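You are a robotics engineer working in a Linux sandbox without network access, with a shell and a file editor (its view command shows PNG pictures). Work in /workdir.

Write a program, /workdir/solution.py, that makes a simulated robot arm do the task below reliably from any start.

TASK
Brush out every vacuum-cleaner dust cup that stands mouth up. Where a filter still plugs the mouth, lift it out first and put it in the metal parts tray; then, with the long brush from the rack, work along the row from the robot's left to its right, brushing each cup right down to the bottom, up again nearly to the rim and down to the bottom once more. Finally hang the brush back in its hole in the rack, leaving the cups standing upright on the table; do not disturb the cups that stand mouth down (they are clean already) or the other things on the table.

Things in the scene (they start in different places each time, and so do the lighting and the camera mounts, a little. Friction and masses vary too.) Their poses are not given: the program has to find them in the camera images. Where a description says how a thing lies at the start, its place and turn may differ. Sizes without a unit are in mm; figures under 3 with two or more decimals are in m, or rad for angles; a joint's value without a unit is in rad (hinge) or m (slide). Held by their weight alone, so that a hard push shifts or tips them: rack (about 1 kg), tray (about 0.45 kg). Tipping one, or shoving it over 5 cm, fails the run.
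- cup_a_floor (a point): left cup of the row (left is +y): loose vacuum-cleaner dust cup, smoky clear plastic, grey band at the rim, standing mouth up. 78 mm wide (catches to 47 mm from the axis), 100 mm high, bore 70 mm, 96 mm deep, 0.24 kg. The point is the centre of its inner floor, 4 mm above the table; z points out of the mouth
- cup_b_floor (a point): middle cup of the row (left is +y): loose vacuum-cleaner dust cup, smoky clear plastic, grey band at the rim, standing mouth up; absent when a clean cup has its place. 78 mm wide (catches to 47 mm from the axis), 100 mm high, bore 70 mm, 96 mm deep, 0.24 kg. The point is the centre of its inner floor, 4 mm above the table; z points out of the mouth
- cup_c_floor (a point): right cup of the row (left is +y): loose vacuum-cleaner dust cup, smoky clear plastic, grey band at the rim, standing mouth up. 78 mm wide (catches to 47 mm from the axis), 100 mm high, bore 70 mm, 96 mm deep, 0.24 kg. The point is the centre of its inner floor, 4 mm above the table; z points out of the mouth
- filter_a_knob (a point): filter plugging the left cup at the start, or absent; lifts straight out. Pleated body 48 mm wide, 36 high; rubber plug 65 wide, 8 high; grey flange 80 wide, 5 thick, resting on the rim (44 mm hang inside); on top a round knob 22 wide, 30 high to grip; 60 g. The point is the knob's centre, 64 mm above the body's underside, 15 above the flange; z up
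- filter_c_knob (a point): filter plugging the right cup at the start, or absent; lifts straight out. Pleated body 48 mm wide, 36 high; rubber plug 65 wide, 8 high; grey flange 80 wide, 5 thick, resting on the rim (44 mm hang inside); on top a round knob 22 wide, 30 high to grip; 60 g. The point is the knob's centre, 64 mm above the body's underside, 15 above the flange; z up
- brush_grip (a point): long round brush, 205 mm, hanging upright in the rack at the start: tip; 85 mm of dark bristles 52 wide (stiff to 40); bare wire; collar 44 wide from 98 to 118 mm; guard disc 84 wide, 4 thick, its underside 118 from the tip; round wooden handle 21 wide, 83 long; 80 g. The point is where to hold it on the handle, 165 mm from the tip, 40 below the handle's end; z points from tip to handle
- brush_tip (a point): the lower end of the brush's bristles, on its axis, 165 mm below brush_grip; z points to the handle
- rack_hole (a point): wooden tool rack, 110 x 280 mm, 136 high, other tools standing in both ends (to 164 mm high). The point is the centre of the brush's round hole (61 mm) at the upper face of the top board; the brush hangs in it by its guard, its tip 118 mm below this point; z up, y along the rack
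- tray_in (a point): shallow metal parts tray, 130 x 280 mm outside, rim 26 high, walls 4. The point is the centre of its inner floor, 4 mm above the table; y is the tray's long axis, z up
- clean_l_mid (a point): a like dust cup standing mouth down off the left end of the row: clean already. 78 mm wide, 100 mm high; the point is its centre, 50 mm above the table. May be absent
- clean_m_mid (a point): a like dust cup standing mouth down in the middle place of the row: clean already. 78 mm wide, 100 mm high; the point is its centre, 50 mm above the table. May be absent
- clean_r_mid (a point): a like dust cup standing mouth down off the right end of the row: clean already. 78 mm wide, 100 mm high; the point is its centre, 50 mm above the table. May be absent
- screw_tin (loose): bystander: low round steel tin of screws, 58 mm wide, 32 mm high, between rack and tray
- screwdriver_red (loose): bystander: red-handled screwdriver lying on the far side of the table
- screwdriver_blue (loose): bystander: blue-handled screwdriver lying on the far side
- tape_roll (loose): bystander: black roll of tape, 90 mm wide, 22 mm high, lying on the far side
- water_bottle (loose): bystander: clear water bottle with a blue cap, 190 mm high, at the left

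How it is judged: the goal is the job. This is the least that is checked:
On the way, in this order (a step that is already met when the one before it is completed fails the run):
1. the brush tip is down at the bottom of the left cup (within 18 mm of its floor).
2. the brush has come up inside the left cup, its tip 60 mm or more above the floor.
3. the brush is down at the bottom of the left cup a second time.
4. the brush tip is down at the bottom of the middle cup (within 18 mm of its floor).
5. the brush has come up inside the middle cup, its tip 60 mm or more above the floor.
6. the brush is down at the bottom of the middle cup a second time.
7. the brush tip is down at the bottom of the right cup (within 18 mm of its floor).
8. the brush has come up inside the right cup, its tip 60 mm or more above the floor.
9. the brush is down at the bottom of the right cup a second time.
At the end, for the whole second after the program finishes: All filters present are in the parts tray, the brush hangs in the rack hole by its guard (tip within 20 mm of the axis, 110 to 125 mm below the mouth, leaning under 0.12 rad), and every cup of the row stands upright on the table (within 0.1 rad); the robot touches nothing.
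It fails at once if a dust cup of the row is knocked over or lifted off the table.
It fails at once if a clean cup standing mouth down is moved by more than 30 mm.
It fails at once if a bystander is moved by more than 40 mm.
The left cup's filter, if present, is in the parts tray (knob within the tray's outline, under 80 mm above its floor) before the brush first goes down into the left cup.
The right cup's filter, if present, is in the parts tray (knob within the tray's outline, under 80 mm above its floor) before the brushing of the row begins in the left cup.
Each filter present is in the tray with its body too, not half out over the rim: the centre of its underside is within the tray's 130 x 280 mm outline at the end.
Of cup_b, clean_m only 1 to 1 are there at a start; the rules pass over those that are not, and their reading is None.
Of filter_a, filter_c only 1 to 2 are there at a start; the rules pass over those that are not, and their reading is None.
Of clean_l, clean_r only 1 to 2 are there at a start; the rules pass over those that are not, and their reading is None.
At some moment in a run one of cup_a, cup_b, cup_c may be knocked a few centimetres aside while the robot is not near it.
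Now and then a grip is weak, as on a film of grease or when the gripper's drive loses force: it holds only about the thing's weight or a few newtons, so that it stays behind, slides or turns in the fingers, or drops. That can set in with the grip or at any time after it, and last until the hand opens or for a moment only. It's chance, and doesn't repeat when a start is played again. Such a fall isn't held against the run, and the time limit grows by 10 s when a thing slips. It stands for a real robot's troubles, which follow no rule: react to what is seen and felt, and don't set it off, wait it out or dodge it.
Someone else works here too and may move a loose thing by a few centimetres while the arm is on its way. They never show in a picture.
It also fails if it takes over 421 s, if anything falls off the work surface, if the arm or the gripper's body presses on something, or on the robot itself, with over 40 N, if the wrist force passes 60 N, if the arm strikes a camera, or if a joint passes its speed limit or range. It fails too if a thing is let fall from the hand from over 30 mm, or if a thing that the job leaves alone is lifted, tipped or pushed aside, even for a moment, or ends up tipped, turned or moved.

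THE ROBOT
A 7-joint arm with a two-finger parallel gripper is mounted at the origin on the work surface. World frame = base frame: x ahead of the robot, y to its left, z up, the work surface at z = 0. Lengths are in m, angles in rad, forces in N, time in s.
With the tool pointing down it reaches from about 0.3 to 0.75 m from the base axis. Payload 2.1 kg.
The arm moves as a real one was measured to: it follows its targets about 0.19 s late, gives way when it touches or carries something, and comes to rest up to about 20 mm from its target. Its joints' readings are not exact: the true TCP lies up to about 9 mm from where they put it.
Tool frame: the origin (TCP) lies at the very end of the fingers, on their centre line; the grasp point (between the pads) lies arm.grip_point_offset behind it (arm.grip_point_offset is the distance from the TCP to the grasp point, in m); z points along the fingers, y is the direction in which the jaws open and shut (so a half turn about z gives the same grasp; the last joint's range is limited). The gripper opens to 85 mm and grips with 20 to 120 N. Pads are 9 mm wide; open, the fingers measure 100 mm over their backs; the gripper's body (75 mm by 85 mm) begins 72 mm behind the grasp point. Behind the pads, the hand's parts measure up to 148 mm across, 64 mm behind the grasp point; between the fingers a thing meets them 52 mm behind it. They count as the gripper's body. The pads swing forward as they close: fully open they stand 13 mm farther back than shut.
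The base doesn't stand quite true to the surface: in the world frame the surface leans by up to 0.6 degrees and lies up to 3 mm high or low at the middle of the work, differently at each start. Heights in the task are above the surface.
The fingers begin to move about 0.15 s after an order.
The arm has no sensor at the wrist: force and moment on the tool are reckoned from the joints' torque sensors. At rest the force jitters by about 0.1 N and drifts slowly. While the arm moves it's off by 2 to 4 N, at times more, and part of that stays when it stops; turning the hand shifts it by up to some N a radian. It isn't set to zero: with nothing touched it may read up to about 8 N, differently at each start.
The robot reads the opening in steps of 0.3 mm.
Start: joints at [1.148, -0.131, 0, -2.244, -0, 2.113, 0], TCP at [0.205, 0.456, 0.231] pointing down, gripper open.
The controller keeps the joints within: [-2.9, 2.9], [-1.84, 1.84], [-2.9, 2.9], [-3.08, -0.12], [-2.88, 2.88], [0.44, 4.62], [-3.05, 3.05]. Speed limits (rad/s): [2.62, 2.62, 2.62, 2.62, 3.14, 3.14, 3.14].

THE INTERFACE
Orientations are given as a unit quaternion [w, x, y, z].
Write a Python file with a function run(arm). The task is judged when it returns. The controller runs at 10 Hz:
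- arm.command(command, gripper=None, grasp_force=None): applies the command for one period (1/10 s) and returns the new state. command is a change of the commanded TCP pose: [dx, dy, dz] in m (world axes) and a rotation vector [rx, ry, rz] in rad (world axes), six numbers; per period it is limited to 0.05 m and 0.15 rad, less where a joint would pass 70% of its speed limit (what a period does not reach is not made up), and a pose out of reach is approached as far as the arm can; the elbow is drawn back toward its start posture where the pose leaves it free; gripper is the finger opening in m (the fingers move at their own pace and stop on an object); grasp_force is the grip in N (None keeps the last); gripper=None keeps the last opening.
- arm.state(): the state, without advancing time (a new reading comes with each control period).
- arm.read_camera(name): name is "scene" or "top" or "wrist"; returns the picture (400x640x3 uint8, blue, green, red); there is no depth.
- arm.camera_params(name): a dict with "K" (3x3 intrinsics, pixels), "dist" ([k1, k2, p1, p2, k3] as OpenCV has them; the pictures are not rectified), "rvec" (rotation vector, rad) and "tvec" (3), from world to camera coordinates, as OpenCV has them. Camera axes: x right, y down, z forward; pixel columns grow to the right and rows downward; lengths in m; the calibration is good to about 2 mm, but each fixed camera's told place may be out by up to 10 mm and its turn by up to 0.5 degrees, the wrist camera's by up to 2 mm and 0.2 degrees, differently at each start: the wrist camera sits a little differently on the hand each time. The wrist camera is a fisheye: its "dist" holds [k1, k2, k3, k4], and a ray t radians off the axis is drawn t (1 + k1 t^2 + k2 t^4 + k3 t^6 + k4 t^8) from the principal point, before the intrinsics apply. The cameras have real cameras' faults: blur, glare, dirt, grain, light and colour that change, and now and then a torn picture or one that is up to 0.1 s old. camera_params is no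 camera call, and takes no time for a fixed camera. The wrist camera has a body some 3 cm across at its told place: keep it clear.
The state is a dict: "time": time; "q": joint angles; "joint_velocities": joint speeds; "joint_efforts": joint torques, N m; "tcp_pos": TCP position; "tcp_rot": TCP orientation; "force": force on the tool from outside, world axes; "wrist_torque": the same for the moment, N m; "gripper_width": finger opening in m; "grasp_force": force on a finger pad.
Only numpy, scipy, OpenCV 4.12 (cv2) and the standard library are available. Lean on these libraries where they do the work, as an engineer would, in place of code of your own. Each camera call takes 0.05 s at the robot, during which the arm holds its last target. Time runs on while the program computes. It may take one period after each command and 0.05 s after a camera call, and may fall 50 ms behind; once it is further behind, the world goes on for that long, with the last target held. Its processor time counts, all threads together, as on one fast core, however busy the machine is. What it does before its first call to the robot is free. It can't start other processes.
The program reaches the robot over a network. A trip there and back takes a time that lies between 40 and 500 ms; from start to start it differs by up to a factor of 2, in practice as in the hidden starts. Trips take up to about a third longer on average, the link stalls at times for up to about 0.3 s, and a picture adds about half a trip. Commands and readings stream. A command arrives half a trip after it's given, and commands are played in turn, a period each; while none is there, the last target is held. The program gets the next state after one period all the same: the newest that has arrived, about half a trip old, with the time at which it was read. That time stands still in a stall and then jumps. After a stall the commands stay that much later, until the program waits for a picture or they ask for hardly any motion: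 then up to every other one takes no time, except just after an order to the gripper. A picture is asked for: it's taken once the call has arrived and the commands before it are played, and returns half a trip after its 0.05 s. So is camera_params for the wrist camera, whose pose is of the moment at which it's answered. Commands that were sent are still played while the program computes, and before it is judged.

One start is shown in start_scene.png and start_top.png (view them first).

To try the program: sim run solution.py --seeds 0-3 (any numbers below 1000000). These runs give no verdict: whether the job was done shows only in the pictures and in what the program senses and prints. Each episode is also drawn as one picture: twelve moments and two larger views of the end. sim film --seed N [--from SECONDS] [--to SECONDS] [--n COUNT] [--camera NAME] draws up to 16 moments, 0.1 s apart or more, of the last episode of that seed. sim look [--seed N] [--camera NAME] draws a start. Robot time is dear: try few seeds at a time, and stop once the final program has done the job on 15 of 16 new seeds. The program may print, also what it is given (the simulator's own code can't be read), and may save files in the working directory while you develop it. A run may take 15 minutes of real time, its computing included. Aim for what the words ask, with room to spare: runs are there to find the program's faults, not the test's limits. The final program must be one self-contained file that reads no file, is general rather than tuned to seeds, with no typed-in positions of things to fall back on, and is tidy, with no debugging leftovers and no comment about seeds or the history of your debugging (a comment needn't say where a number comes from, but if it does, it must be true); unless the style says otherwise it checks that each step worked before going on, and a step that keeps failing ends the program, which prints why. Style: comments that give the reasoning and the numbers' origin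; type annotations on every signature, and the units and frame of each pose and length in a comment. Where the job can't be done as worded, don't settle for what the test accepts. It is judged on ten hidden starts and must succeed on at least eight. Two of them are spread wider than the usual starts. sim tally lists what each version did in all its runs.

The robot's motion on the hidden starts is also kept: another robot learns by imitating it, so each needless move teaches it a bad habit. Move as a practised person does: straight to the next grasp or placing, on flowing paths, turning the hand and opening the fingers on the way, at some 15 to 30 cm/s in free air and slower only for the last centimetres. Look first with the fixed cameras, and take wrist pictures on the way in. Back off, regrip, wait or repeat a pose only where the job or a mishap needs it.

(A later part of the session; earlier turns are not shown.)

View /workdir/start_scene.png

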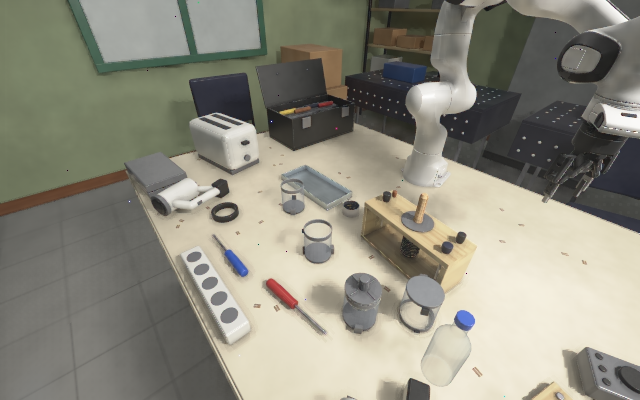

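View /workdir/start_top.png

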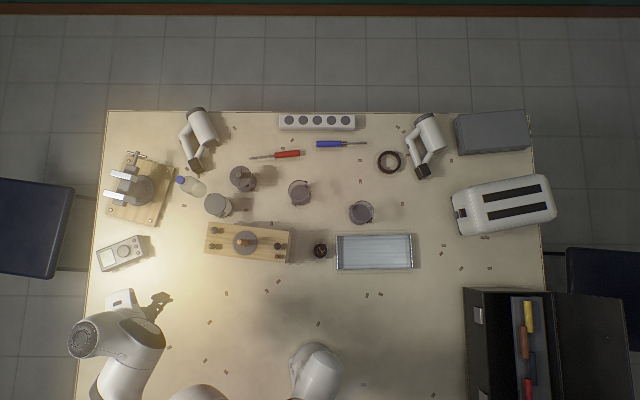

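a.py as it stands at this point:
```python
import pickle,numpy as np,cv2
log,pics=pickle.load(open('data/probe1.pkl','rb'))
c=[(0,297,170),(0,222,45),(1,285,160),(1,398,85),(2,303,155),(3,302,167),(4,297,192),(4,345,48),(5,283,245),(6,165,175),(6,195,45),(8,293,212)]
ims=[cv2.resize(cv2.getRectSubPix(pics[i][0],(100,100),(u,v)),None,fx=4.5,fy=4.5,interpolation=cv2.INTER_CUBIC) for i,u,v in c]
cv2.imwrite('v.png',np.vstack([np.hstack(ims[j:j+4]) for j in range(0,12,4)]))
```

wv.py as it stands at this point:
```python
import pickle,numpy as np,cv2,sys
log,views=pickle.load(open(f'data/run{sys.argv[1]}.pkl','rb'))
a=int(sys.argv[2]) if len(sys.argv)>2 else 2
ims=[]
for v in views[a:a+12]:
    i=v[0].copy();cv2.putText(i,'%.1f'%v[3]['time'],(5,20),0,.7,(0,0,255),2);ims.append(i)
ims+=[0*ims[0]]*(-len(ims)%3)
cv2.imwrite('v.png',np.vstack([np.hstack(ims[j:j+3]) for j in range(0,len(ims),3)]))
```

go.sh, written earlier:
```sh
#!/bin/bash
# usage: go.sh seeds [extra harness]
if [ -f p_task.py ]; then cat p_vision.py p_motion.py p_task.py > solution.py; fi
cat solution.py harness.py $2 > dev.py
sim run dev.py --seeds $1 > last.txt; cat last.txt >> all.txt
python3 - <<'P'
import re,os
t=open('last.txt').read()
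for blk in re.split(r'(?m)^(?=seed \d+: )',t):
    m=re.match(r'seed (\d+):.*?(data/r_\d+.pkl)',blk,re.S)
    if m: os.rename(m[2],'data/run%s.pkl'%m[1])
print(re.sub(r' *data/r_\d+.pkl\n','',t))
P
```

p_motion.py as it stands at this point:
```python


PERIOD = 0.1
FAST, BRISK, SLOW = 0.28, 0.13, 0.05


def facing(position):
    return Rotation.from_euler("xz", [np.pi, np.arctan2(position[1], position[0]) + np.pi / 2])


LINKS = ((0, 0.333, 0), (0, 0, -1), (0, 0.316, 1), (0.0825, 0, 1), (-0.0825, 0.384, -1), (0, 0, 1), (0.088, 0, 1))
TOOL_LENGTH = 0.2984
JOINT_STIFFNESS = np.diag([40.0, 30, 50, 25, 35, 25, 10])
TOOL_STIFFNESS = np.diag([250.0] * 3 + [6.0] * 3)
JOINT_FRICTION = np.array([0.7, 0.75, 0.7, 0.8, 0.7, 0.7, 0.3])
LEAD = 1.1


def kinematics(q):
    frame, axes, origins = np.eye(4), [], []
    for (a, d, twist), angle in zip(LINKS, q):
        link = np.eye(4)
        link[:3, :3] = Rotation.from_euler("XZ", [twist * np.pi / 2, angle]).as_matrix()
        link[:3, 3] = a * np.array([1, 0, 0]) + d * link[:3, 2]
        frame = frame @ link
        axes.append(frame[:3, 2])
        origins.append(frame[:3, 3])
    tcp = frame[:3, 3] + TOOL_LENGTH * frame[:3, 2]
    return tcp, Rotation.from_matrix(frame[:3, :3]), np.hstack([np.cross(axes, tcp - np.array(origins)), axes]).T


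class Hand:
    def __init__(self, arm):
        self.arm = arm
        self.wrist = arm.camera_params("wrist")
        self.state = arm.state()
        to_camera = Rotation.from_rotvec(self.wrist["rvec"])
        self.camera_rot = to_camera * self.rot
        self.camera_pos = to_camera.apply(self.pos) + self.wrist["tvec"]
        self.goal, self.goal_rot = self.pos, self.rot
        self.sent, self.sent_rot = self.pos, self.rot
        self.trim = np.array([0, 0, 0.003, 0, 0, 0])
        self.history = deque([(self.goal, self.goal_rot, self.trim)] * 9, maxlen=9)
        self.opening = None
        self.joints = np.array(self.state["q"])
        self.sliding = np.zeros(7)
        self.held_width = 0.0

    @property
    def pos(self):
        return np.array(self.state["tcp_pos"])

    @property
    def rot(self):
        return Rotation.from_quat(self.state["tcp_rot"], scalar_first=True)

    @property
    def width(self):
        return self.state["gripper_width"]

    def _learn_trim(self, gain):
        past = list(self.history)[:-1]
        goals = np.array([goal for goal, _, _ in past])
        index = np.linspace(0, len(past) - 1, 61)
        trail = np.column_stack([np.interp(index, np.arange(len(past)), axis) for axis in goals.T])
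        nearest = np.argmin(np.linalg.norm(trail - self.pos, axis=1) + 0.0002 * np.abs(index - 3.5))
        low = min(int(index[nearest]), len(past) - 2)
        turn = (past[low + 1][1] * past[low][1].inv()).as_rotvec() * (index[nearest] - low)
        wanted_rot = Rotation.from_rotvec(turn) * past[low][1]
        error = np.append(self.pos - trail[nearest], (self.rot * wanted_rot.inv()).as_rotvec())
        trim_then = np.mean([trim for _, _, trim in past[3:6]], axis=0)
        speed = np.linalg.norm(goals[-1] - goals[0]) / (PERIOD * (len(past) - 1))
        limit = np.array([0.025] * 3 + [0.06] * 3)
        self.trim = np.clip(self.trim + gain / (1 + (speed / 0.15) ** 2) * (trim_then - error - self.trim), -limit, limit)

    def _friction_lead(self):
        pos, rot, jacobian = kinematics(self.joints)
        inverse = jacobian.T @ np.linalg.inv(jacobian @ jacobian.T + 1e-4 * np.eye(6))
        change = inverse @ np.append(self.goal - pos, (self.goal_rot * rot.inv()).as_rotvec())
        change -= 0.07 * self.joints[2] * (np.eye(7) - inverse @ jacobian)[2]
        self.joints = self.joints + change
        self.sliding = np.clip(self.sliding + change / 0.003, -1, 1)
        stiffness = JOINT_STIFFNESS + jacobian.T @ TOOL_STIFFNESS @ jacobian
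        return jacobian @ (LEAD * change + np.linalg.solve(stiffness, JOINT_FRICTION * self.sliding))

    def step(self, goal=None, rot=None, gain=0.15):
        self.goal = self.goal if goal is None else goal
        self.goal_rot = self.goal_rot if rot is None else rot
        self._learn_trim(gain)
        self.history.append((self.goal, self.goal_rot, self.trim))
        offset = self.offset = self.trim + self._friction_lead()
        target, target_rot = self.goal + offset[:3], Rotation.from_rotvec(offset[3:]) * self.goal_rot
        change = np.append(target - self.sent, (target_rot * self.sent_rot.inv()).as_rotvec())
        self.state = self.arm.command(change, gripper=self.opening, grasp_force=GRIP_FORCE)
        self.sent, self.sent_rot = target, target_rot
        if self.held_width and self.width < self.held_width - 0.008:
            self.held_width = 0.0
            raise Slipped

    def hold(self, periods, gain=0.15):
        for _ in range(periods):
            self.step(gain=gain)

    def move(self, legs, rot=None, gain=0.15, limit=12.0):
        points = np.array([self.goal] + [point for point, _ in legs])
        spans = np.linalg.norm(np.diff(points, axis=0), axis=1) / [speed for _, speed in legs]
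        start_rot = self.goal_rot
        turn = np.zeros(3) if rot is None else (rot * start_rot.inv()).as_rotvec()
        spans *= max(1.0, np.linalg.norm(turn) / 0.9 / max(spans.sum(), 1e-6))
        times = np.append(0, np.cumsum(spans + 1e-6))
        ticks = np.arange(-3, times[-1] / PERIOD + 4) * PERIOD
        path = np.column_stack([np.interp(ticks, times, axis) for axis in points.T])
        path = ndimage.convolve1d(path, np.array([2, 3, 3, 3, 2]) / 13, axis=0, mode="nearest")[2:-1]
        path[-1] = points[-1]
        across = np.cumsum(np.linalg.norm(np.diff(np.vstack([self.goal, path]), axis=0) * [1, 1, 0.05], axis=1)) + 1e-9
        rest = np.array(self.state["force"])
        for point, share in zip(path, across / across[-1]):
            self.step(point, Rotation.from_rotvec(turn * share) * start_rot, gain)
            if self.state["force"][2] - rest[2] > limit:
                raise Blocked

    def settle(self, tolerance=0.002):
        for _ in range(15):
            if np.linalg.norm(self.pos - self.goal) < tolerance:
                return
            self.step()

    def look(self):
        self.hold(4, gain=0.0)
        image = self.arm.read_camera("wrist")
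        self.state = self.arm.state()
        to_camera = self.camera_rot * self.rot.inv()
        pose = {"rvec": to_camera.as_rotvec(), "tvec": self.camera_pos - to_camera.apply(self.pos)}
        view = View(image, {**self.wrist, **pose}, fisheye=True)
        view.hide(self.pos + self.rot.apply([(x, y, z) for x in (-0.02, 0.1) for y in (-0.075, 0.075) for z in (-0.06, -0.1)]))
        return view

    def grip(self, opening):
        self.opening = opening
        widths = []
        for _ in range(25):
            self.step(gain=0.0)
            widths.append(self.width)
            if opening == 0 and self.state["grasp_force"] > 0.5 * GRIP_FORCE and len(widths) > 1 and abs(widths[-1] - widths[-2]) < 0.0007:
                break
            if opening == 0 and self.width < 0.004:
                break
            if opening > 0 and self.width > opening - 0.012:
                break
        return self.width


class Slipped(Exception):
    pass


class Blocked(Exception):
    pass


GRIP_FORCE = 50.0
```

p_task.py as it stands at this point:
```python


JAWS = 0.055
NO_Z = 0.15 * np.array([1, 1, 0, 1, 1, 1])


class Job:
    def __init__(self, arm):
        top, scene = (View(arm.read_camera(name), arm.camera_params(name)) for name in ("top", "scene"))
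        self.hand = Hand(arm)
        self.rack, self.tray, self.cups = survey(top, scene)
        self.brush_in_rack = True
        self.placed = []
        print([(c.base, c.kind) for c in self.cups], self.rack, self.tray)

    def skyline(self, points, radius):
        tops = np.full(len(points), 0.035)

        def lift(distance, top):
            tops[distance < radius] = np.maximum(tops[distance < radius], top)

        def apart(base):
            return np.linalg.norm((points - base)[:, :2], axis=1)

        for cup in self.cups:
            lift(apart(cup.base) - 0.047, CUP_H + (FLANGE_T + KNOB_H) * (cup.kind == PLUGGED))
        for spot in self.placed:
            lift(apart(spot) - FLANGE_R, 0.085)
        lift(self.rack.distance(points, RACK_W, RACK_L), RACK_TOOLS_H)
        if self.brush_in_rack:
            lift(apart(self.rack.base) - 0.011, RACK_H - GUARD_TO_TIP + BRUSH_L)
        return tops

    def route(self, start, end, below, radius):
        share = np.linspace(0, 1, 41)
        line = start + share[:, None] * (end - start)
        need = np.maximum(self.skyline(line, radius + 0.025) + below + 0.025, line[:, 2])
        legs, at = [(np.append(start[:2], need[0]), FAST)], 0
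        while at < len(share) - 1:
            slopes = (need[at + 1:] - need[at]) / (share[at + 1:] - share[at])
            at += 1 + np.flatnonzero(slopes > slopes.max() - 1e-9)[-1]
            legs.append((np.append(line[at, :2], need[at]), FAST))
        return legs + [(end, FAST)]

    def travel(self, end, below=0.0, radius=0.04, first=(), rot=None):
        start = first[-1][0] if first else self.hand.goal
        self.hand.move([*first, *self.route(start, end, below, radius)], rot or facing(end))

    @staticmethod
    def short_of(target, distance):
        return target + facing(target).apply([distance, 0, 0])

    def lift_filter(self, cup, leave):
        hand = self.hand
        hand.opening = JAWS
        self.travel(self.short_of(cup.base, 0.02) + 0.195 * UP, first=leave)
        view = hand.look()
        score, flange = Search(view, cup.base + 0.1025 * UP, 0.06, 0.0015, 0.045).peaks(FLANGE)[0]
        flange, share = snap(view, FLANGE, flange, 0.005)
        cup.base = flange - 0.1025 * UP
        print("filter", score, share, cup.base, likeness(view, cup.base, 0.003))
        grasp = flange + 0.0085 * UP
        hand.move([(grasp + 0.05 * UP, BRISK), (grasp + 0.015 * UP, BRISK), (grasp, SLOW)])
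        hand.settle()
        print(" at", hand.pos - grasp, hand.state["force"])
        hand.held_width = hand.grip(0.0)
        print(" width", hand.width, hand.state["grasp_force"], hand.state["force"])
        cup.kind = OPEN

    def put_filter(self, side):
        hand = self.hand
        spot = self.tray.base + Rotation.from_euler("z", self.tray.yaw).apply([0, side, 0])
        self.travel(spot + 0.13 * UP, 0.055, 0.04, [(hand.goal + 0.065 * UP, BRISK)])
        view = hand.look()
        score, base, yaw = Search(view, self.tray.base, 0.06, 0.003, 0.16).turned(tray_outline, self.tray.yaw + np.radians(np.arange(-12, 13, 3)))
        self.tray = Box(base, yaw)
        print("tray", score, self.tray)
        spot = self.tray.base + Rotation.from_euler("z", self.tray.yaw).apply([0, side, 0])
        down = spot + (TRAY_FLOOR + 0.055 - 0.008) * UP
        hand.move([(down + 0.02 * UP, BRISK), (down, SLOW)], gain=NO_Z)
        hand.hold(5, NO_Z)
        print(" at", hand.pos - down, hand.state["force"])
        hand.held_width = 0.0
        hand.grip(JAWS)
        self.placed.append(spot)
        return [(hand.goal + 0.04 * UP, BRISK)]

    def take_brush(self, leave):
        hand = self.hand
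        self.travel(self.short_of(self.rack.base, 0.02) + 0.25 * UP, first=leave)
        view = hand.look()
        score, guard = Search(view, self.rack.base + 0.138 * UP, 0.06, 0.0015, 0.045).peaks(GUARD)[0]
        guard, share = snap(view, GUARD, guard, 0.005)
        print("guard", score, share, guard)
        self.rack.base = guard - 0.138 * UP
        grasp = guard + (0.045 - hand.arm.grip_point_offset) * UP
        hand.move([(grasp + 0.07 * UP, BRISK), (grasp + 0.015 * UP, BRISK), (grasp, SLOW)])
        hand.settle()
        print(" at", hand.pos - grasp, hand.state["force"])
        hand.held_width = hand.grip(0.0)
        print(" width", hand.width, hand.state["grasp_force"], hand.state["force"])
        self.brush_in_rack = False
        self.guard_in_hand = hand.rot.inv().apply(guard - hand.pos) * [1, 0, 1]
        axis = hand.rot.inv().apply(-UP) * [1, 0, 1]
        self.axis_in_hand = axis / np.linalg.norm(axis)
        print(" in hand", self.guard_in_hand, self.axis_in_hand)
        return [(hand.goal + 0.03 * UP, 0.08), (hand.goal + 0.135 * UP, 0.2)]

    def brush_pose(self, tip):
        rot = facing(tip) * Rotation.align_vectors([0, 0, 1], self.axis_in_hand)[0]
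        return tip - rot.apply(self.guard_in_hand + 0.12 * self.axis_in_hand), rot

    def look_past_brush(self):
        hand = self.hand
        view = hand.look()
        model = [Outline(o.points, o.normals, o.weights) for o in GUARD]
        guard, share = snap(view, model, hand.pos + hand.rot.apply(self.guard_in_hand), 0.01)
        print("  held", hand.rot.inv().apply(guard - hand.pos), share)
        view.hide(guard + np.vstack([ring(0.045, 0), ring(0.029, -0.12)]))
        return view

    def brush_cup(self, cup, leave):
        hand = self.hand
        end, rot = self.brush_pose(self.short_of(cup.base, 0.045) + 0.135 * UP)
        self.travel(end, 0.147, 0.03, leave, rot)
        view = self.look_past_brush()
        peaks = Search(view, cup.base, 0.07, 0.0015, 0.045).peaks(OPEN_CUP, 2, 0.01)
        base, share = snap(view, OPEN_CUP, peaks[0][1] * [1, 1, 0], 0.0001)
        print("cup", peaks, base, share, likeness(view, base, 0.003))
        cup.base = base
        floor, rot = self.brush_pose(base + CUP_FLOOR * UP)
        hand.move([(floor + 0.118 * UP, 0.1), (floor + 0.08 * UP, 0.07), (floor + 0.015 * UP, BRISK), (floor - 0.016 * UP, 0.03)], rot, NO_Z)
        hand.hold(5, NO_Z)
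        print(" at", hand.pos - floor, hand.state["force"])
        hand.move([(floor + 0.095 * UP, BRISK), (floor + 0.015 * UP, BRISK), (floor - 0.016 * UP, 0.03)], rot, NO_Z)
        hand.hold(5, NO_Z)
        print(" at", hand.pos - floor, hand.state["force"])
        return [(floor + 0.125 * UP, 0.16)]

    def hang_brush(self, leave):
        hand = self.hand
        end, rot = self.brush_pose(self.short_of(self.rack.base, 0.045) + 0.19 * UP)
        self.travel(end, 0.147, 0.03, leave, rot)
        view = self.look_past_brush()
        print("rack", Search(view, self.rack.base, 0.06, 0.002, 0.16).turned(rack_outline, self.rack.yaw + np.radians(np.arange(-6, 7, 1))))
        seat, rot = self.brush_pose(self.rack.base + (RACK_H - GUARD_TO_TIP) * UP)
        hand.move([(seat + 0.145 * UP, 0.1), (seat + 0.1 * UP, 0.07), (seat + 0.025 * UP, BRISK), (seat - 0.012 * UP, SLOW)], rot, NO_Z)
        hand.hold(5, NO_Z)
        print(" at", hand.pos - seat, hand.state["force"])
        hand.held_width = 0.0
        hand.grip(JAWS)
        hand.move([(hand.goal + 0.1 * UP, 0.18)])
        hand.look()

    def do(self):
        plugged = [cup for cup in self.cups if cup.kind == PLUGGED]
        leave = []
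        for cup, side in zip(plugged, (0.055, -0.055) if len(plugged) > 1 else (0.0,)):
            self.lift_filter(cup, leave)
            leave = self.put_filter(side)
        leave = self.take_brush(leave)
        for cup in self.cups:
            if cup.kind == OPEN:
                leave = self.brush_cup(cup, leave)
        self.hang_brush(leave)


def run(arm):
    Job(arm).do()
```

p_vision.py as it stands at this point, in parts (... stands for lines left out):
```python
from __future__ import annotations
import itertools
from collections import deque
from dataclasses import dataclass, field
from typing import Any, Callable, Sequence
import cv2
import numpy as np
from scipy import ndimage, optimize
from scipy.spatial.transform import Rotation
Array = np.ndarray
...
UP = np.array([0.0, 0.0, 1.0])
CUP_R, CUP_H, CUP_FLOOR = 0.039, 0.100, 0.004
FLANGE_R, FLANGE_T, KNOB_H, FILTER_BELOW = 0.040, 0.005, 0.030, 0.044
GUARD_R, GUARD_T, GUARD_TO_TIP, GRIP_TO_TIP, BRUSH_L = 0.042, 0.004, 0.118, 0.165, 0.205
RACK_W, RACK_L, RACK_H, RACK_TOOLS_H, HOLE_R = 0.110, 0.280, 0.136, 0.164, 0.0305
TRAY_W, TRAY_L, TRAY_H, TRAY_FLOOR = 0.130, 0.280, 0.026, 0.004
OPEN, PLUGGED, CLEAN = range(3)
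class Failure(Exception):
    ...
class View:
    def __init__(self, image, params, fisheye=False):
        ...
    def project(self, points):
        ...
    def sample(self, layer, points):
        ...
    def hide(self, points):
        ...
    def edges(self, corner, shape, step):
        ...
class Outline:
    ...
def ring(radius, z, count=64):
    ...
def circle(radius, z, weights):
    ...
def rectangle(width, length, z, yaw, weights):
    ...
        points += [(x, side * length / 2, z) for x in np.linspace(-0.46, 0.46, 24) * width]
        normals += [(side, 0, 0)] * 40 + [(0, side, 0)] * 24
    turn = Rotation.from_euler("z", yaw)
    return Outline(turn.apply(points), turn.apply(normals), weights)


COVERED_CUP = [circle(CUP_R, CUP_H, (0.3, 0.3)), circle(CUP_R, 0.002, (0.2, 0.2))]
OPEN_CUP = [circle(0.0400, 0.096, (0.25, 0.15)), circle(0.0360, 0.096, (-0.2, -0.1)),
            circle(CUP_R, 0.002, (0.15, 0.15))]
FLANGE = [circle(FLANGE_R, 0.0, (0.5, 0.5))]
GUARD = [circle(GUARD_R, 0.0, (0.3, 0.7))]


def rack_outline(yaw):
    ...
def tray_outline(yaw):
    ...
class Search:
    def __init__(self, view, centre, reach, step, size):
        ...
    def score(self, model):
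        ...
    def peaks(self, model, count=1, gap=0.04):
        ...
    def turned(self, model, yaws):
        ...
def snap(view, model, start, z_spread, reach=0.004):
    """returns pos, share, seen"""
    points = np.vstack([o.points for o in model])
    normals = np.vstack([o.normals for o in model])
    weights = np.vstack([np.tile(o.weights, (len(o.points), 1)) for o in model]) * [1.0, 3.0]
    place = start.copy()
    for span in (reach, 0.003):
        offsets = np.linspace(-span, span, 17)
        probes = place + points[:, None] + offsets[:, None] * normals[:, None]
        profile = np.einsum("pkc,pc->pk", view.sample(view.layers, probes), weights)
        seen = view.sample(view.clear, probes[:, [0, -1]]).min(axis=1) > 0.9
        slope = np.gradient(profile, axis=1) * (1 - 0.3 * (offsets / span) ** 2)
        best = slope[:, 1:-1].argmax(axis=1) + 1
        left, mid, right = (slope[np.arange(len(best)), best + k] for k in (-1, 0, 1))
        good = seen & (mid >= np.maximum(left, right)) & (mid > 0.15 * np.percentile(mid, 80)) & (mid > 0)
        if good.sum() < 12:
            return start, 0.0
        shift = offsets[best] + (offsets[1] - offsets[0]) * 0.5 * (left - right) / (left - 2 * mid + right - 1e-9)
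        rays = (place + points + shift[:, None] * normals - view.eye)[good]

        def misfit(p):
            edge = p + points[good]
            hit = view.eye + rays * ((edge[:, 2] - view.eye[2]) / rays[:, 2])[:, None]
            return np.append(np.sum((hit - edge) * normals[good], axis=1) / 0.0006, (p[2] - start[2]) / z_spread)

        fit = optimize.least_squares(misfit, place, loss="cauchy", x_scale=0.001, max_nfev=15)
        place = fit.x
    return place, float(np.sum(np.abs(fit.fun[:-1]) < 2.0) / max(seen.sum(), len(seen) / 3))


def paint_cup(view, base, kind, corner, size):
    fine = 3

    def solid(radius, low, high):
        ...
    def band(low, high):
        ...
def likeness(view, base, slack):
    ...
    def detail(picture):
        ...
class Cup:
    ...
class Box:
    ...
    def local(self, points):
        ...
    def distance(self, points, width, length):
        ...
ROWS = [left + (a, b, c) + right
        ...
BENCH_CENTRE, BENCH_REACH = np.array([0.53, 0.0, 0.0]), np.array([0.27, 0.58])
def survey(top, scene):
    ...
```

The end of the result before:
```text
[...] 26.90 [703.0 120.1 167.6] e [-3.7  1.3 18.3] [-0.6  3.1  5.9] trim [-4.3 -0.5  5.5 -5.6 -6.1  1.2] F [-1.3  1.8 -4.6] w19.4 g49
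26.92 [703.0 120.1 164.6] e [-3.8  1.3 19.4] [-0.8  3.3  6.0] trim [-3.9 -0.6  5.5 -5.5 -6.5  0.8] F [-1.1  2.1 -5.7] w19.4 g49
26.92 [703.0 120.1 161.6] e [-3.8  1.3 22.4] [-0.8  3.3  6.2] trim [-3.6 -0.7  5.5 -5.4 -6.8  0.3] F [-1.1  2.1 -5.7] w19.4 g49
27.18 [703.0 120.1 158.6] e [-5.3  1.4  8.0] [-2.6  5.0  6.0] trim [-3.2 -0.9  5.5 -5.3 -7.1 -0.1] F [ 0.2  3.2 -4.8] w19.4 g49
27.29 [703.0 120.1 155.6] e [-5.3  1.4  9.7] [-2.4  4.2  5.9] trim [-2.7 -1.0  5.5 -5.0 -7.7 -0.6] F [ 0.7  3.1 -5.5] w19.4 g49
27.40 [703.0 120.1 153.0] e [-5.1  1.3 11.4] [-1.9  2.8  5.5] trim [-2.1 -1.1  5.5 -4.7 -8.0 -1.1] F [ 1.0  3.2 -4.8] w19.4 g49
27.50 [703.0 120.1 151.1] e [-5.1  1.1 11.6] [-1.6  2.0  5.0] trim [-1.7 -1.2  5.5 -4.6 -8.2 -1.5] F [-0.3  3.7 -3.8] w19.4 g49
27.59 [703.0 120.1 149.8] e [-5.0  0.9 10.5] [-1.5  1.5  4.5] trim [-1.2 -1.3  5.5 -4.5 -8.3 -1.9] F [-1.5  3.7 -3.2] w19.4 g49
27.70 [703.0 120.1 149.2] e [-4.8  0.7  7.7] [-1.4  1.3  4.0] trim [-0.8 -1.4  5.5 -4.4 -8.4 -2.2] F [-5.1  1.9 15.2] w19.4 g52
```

```bash
cd /workdir; cat > a.py <<'E'
from p_vision import *
import pickle
np.set_printoptions(precision=4,suppress=True,linewidth=200)
def dr(v,im,P,c,o,k):
    for u in v.project(P): cv2.circle(im,tuple(((u-o+.5)*k).astype(int).tolist()),1,c,-1)
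ims=[]
for s,i,kind in[(0,3,'f'),(0,5,'g'),(1,3,'f'),(1,7,'g'),(1,8,'g')]:
    log,views=pickle.load(open(f'data/run{s}.pkl','rb'))
    im,p,fe,st=views[i];v=View(im,p,fe);r=Rotation.from_quat(st['tcp_rot'],scalar_first=True)
    g,sh=snap(v,GUARD if kind=='g' else FLANGE,st['tcp_pos']+r.apply([0.002,0,.025 if kind=='g' else .009]),0.01)
    print(s,kind,r.inv().apply(g-st['tcp_pos']),sh)
    o=np.array([220,110]);k=3;c=cv2.resize(im[110:330,220:380],None,fx=k,fy=k,interpolation=cv2.INTER_CUBIC)
    c=(255*(c/255)**.7).astype('u1')
    dr(v,c,g+ring(.042 if kind=='g' else .04,0),(0,255,0),o,k)
    if kind=='g':
        dr(v,c,g+ring(.0105,.085,16),(0,255,255),o,k);dr(v,c,g+ring(.026,-.12,32),(255,0,255),o,k)
    dr(v,c,st['tcp_pos']+r.apply([(x,y,0) for x in(-.0045,.0045) for y in (-.01,.01)]),(0,0,255),o,k)
    ims.append(c)
cv2.imwrite('v.png',np.hstack(ims))
for s,i,b in[(0,5,[.703,.12,.0076]),(1,7,[.7036,.083,.0035]),(1,8,[.4976,-.0913,.003])]:
    log,views=pickle.load(open(f'data/run{s}.pkl','rb'));v=View(*views[i][:3])
    for z in(.098,.002):
        rs=np.arange(.032,.046,.001);pr=np.array([v.sample(v.layers,(b+ring(r,z))[None])[0].mean(0) for r in rs]);print(z,(pr[:,0]).round(2))
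E
python3 a.py; python3 wv.py 1; cp v.png v2.png; python3 a.py >/dev/null
```

View /workdir/v.png

View /workdir/v2.png

```text
0 f [ 0.0026 -0.0014  0.0102] 0.875
0 g [ 0.0025 -0.0009  0.0235] 0.734375
1 f [0.0023 0.0002 0.0086] 0.71875
1 g [0.0038 0.0005 0.022 ] 0.703125
1 g [0.0044 0.0006 0.0225] 0.75
0.098 [4.99 5.03 5.07 5.09 5.08 5.02 4.94 4.91 4.97 5.07 5.16 5.22 5.26 5.28]
0.002 [4.85 4.84 4.83 4.82 4.82 4.82 4.84 4.87 4.9  4.93 4.96 4.99 5.03 5.07]
0.098 [4.18 4.21 4.24 4.24 4.21 4.16 4.11 4.09 4.12 4.2  4.29 4.36 4.42 4.46]
0.002 [3.99 4.   4.   4.   4.01 4.01 4.02 4.04 4.08 4.13 4.19 4.25 4.3  4.35]
0.098 [3.73 3.73 3.7  3.65 3.6  3.56 3.53 3.52 3.54 3.57 3.59 3.6  3.61 3.63]
0.002 [3.59 3.58 3.58 3.56 3.54 3.52 3.51 3.5  3.53 3.56 3.61 3.67 3.72 3.77]
```

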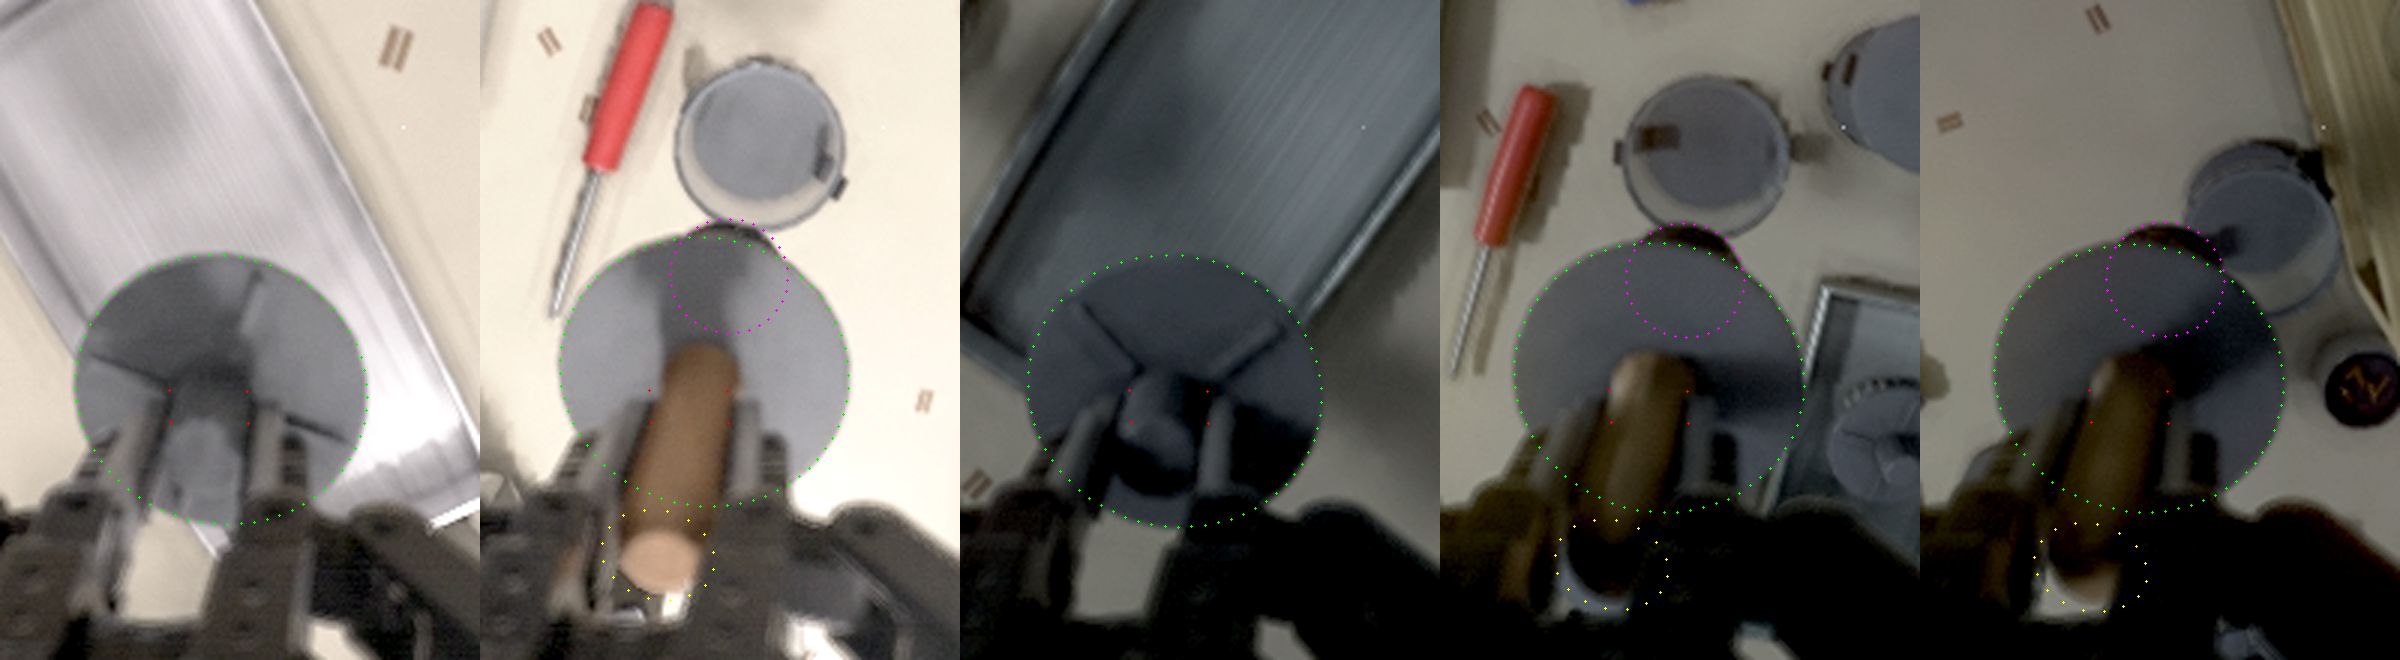

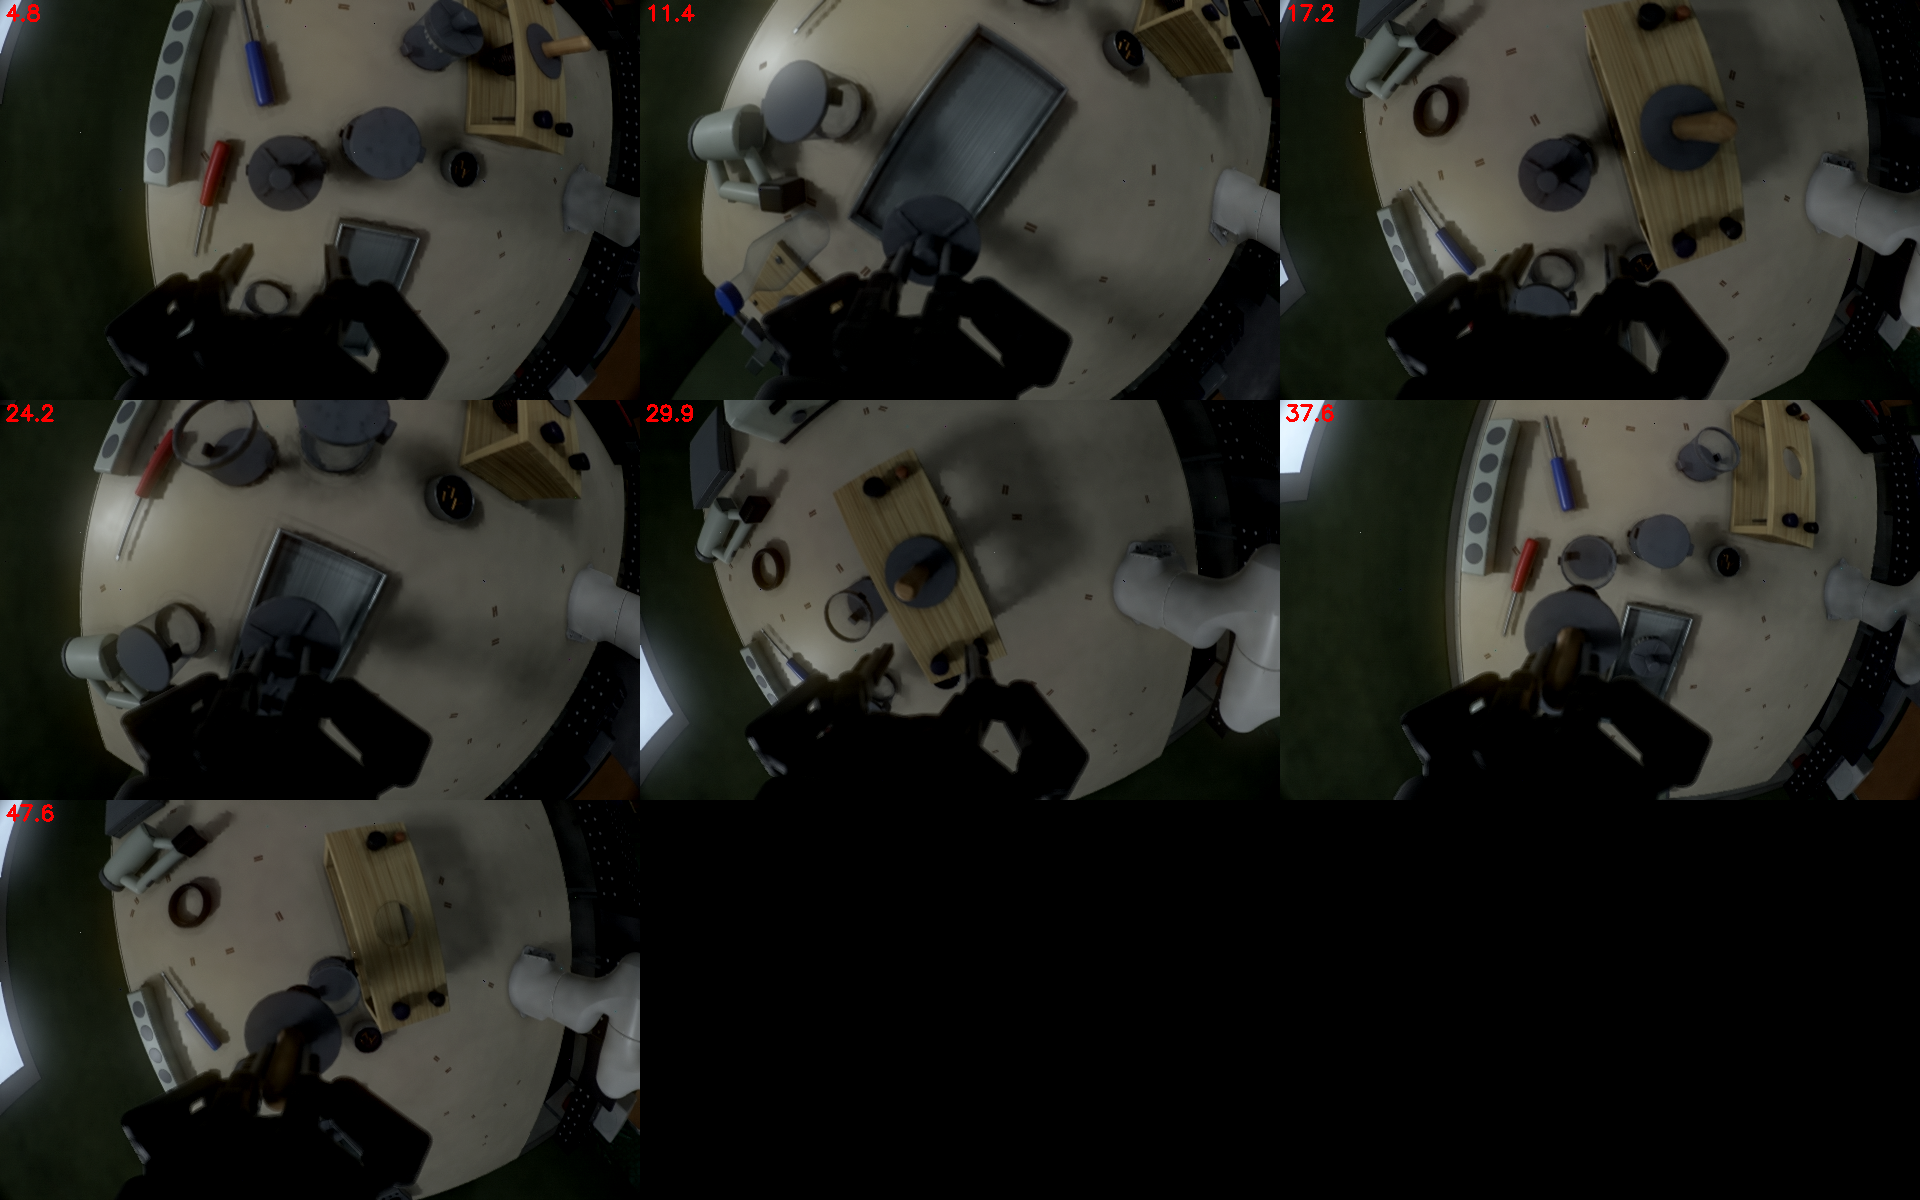

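```bash
cd /workdir; python3 - <<'E'
s=open('p_motion.py').read()
s=s.replace('LEAD * change + ','').replace('LEAD = 1.1\n','')
s=s.replace('np.arange(-3, times[-1] / PERIOD + 4)','np.arange(-2, times[-1] / PERIOD + 4)').replace('np.array([2, 3, 3, 3, 2]) / 13, axis=0, mode="nearest")[2:-1]','np.array([2, 4, 5, 5, 5, 4, 2]) / 27, axis=0, mode="nearest")')
s=s.replace('''        to_camera = self.camera_rot * self.rot.inv()
''','''        self.trim = self.trim - 0.7 * np.append(self.pos - self.goal, (self.rot * self.goal_rot.inv()).as_rotvec())
        self.history.extend([(self.goal, self.goal_rot, self.trim)] * 9)
        to_camera = self.camera_rot * self.rot.inv()
''').replace('[0, 0, 0.003, 0, 0, 0]','[0, 0, 0.005, 0, 0, 0]').replace('past = list(self.history)[:-1]','past = list(self.history)[:-2]')
s=s.replace('tolerance=0.002','tolerance=0.003').replace('limit=12.0','limit=25.0')
open('p_motion.py','w').write(s)
s=open('p_task.py').read()
s=s.replace('floor - 0.016','floor - 0.005').replace('seat - 0.012','seat - 0.004').replace('0.055 - 0.008','0.055 - 0.002').replace('peaks[0][1] * [1, 1, 0], 0.0001','peaks[0][1] * [1, 1, 0] + self.rack.base * UP, 0')
s=s.replace('spot + (TRAY_FLOOR','spot + (self.z + TRAY_FLOOR').replace("        print(\"filter\"","        self.z = cup.base[2]\n        print(\"filter\"")
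open('p_task.py','w').write(s)
s=open('p_vision.py').read()
s=s.replace('''            edge = p + points[good]
''','''            edge = start + p * scale + points[good]
''').replace('''            return np.append(np.sum((hit - edge) * normals[good], axis=1) / 0.0006, (p[2] - start[2]) / z_spread)
''','''            return np.append(np.sum((hit - edge) * normals[good], axis=1) / 0.0006, p[2] * 0.3)
''').replace('''        fit = optimize.least_squares(misfit, place, loss="cauchy", x_scale=0.001, max_nfev=15)
        place = fit.x
''','''        fit = optimize.least_squares(misfit, np.zeros(3), loss="cauchy", max_nfev=15)
        place = start + fit.x * scale
''').replace("    place = start.copy()\n","    place, scale = start.copy(), np.array([0.001, 0.001, 0.3 * z_spread])\n")
s=s.replace('circle(0.0400, 0.096','circle(0.0405, 0.098').replace('circle(0.0360, 0.096','circle(0.0370, 0.098')
open('p_vision.py','w').write(s)
E
cat > h_cal.py <<'E'
_lk=Hand.look; _gr=Hand.grip
def _look2(self):
    v=_lk(self); t=self.trim; self.trim=self._t if hasattr(self,'_t') else t
    View(self.arm.read_camera('wrist'),self.arm.camera_params('wrist'),True); return v
def _grip2(self,o):
    if o==0: self.hold(5,0.0); View(self.arm.read_camera('wrist'),self.arm.camera_params('wrist'),True)
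    w=_gr(self,o)
    if o==0: View(self.arm.read_camera('wrist'),self.arm.camera_params('wrist'),True)
    return w
Hand.look=_look2; Hand.grip=_grip2
E
./go.sh 3-5 h_cal.py
```

```text
seed 3: ran (79.54 s, 0.53 s of it while the program computed)
  peaks (forces smoothed over 0.04 s; joint_speed as a share of its limit): {'wrist_N': 7.04, 'joint_speed': 0.38}; upsets: ['cup_b was moved 25 mm at 4.6 s', 'cup_c knocked at 33.3 s']
  printed:
    [  2.1] [(array([0.65, 0.33, 0.  ]), 2), (array([0.671, 0.213, 0.   ]), 1), (array([0.707, 0.069, 0.   ]), 0), (array([ 0.683, -0.222,  0.   ]), 0), (array([ 0.722, -0.504,  0.   ]), 2)] Box(base=array([ 0.54 , -0.285,  0.   ]), yaw=np.float64(0.06981317007977318)) Box(base=array([0.39, 0.27, 0.  ]), yaw=np.float64(-0.06981317007977318))
    [  6.8] filter 0.7652941942214966 0.578125 [0.6714 0.2132 0.0085] [0.3791 0.5624 0.5228]
    [  8.9]  at [-0.0017 -0.002  -0.001 ] [ 0.4248  1.9437 -0.8114]
    [ 12.8]  width 0.018786 49.57518428564072 [-0.746   1.0063 -0.5488]
    [ 17.4] tray 0.5880380868911743 Box(base=array([0.402, 0.276, 0.   ]), yaw=np.float64(-0.06981317007977318))
    [ 19.2]  at [-0.0027  0.0021  0.0002] [-0.9179 -0.1618  1.1825]
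    [ 25.6] guard 0.9261599779129028 1.0 [ 0.5408 -0.2864  0.1401]
    [ 27.8]  at [-0.002   0.0007 -0.0015] [ 0.459  -1.8273 -0.7629]
    [ 31.6]  width 0.019392 48.73306245279309 [ 2.125  -0.9792 -1.9975]
    [ 31.6]  in hand [-0.0024 -0.      0.0249] [-0.0039 -0.      1.    ]
    [ 37.5]   held [ 0.002  -0.0006  0.0222] 0.975
    [ 37.5] cup [(0.43029654026031494, array([0.6729, 0.2117, 0.0085])), (0.21328336000442505, array([0.6849, 0.2342, 0.0085]))] [0.675  0.2121 0.0021] 0.4876543209876543 [0.4572 0.4018 0.3996]
    [ 40.9]  at [-0.0014  0.0001  0.003 ] [-2.8588 -0.4528  5.1104]
    [ 44.1]  at [-0.001  -0.0002  0.003 ] [-2.5093  0.4261  5.6702]
    [ 48.2]   held [ 0.0021 -0.0008  0.0236] 0.975
    [ 48.2] cup [(0.30488499999046326, array([0.7025, 0.087 , 0.    ])), (0.15362663567066193, array([0.689, 0.102, 0.   ]))] [0.7014 0.0877 0.0021] 0.4772727272727273 [0.3517 0.3977 0.3913]
    [ 51.3]  at [-0.0028  0.0004  0.0028] [-1.6437  0.7997  5.5603]
    [ 54.4]  at [-0.0008 -0.0012  0.0029] [-1.1501  0.196   8.85  ]
    [ 59.1]   held [ 0.0017 -0.0008  0.0239] 0.8
    [ 59.1] cup [(0.2517431378364563, array([ 0.659 , -0.1575,  0.    ])), (0.06917984783649445, array([ 0.6365, -0.189 ,  0.    ]))] [ 0.6595 -0.1567  0.0021] 0.5904761904761905 [0. 0. 0.]
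    [ 62.4]  at [-0.0039 -0.001   0.0015] [-0.2059  0.1007  4.6818]
    [ 65.6]  at [-0.0007  0.0009  0.0015] [-1.3984 -0.7348  6.2659]
    [ 70.1]   held [ 0.002  -0.0007  0.0245] 0.875
    [ 70.2] rack (0.7538014650344849, array([ 0.5408, -0.2864,  0.0021]), np.float64(0.03490658503988659))
    [ 73.7]  at [-0.0003  0.0031 -0.0002] [ 0.4485 -1.1502  2.984 ]
seed 4: ran (83.25 s, 0.49 s of it while the program computed)
  peaks (forces smoothed over 0.04 s; joint_speed as a share of its limit): {'wrist_N': 7.04, 'joint_speed': 0.3}
  printed:
    [  1.9] [(array([0.578, 0.318, 0.   ]), 2), (array([0.614, 0.12 , 0.   ]), 1), (array([ 0.62 , -0.018,  0.   ]), 2), (array([ 0.635, -0.168,  0.   ]), 1), (array([ 0.608, -0.387,  0.   ]), 2)] Box(base=array([0.44 , 0.155, 0.   ]), yaw=np.float64(-0.06981317007977318)) Box(base=array([ 0.47, -0.26,  0.  ]), yaw=np.float64(-0.06981317007977318))
    [  6.5] filter 0.8387875556945801 0.9375 [0.6238 0.1213 0.0039] [0.4477 0.6457 0.6079]
    [  8.6]  at [-0.0027 -0.0004 -0.0011] [-1.3728 -0.9916 -1.9204]
    [ 12.1]  width 0.019695 50.8638540096581 [-1.725  -1.0673  2.2175]
    [ 16.8] tray 0.7382454872131348 Box(base=array([ 0.488, -0.278,  0.   ]), yaw=np.float64(-0.06981317007977318))
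    [ 18.8]  at [ 0.001  -0.0002  0.0012] [-4.8063 -0.5371 -0.099 ]
    [ 23.3] filter 0.8282015919685364 0.90625 [ 0.6572 -0.1789  0.0066] [0.4988 0.6902 0.6024]
    [ 26.2]  at [ 0.0001 -0.0021 -0.002 ] [-1.1241  0.1057 -1.0207]
    [ 29.9]  width 0.019695 49.808046128600836 [-4.1832 -0.183  -0.02  ]
    [ 34.1] tray 0.48910605907440186 Box(base=array([ 0.476, -0.281,  0.   ]), yaw=np.float64(-0.017453292519943292))
    [ 36.0]  at [-0.0012 -0.0038  0.001 ] [-4.2243  0.6851 -0.6537]
    [ 41.7] guard 0.8543226718902588 0.921875 [0.4536 0.1573 0.1401]
    [ 43.5]  at [ 0.0002 -0.0001  0.0028] [-0.9662 -0.732  -1.5071]
    [ 46.9]  width 0.019392 48.92115684226155 [-2.1286 -0.797   0.4203]
    [ 46.9]  in hand [-0.0003 -0.      0.0252] [ 0.0019 -0.      1.    ]
    [ 51.2]   held [ 0.0027 -0.0013  0.0194] 0.9736842105263158
    [ 51.2] cup [(0.5130087733268738, array([0.6283, 0.1168, 0.0039])), (0.14477860927581787, array([0.6448, 0.1348, 0.0039]))] [0.6288 0.1177 0.0021] 0.6449704142011834 [0.4954 0.346  0.294 ]
    [ 54.6]  at [-0.0009 -0.001   0.0001] [-3.704  -1.7274  0.6544]
    [ 57.8]  at [-0.0026  0.0021  0.0001] [-1.986  -0.6352  0.5519]
    [ 62.3]   held [ 0.003  -0.001   0.0225] 0.717948717948718
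    [ 62.3] cup [(0.4720631241798401, array([ 0.6557, -0.1834,  0.0066])), (0.16264517605304718, array([ 0.6767, -0.1744,  0.0066]))] [ 0.6573 -0.1826  0.0021] 0.6121212121212121 [0.5101 0.3799 0.345 ]
    [ 65.7]  at [-0.0019  0.0008  0.0006] [-3.9858  0.7618  5.7654]
    [ 68.9]  at [-0.0016 -0.0001  0.0007] [-4.453  -0.3074  4.8548]
    [ 74.0]   held [ 0.0027 -0.0006  0.022 ] 0.8974358974358975
    [ 74.1] rack (0.7209224700927734, array([0.4556, 0.1493, 0.0021]), np.float64(-0.10471975511965978))
    [ 77.6]  at [ 0.0004  0.0002 -0.0001] [-4.3006 -2.0686  3.9443]
seed 5: ran (59.83 s, 0.42 s of it while the program computed)
  peaks (forces smoothed over 0.04 s; joint_speed as a share of its limit): {'wrist_N': 50.65, 'joint_speed': 0.35}; upsets: ['cup_c knocked at 56.0 s']
  printed:
    [  2.0] [(array([0.605, 0.15 , 0.   ]), 0), (array([0.53 , 0.018, 0.   ]), 0), (array([ 0.59 , -0.174,  0.   ]), 1), (array([ 0.617, -0.387,  0.   ]), 2)] Box(base=array([0.405, 0.12 , 0.   ]), yaw=np.float64(0.0)) Box(base=array([ 0.405, -0.185,  0.   ]), yaw=np.float64(0.0))
    [  7.4] filter 0.8977997899055481 0.921875 [ 0.5926 -0.1767  0.    ] [0.4729 0.6836 0.64  ]
    [  9.5]  at [-0.002   0.0022  0.0003] [ 0.1685 -3.7306  1.0635]
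    [ 13.1]  width 0.019695 49.6698248013854 [ 1.1142 -2.3197 -1.2007]
    [ 17.1] tray 0.5968989133834839 Box(base=array([ 0.414, -0.206,  0.   ]), yaw=np.float64(0.0))
    [ 19.1]  at [-0.0015 -0.0005  0.0003] [-0.6402 -3.1695  1.03  ]
    [ 24.4] guard 0.9476920366287231 1.0 [0.4121 0.1152 0.1385]
    [ 26.3]  at [-0.0011 -0.0008  0.0017] [-0.0973 -3.6991 -1.5531]
    [ 29.8]  width 0.019392 48.97267061889579 [-1.2399 -2.988   2.5435]
    [ 29.8]  in hand [-0.      0.      0.0262] [ 0.0003 -0.      1.    ]
    [ 34.2]   held [ 0.0039 -0.0006  0.0248] 0.8974358974358975
    [ 34.2] cup [(0.44950100779533386, array([0.6155, 0.1455, 0.    ])), (0.16131475567817688, array([0.641 , 0.1545, 0.    ]))] [0.6162 0.1463 0.0005] 0.5 [0.5243 0.4205 0.3572]
    [ 37.6]  at [-0.     -0.0048  0.0013] [-1.8408 -5.492   2.0463]
    [ 40.8]  at [-0.003   0.0023  0.0014] [-1.7221 -5.3786  4.5228]
    [ 44.9]   held [ 0.0035 -0.0005  0.0238] 0.6666666666666666
    [ 44.9] cup [(0.4675200283527374, array([0.5405, 0.009 , 0.    ])), (0.15563727915287018, array([0.5645, 0.0195, 0.    ]))] [0.541  0.0097 0.0005] 0.47701149425287354 [0.4613 0.366  0.3494]
    [ 48.2]  at [-0.0002 -0.0005 -0.0006] [-1.8693 -3.6514  3.3875]
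    [ 51.5]  at [-0.0027 -0.0014 -0.0004] [-0.7707 -4.2029  2.1919]
    [ 55.9]   held [ 0.0034 -0.0011  0.023 ] 0.8717948717948718
    [ 55.9] cup [(0.43372559547424316, array([ 0.5926, -0.1812,  0.    ])), (0.16671770811080933, array([ 0.6106, -0.1857,  0.    ]))] [ 0.5927 -0.1802  0.0005] 0.5481927710843374 [0.5365 0.4106 0.3711]
    Traceback (most recent call last):
      File "/workdir/dev.py", line 621, in run
        try: _run(arm)
             ~~~~^^^^^
      File "/workdir/dev.py", line 601, in run
        Job(arm).do()
        ~~~~~~~~~~~^^
      File "/workdir/dev.py", line 596, in do
        leave = self.brush_cup(cup, leave)
      File "/workdir/dev.py", line 564, in brush_cup
        hand.move([(floor + 0.118 * UP, 0.1), (floor + 0.08 * UP, 0.07), (floor + 0.015 * UP, BRISK), (floor - 0.005 * UP, 0.03)], rot, NO_Z)
        ~~~~~~~~~^^^^^^^^^^^^^^^^^^^^^^^^^^^^^^^^^^^^^^^^^^^^^^^^^^^^^^^^^^^^^^^^^^^^^^^^^^^^^^^^^^^^^^^^^^^^^^^^^^^^^^^^^^^^^^^^^^^^^^^^^^^^
      File "/workdir/dev.py", line 388, in move
        raise Blocked
    program.Blocked
    
seed 3 drawn, picture: /workdir/pics/film_48_3.png
seed 4 drawn, picture: /workdir/pics/film_48_4.png
seed 5 drawn, picture: /workdir/pics/film_48_5.png
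3 run
```

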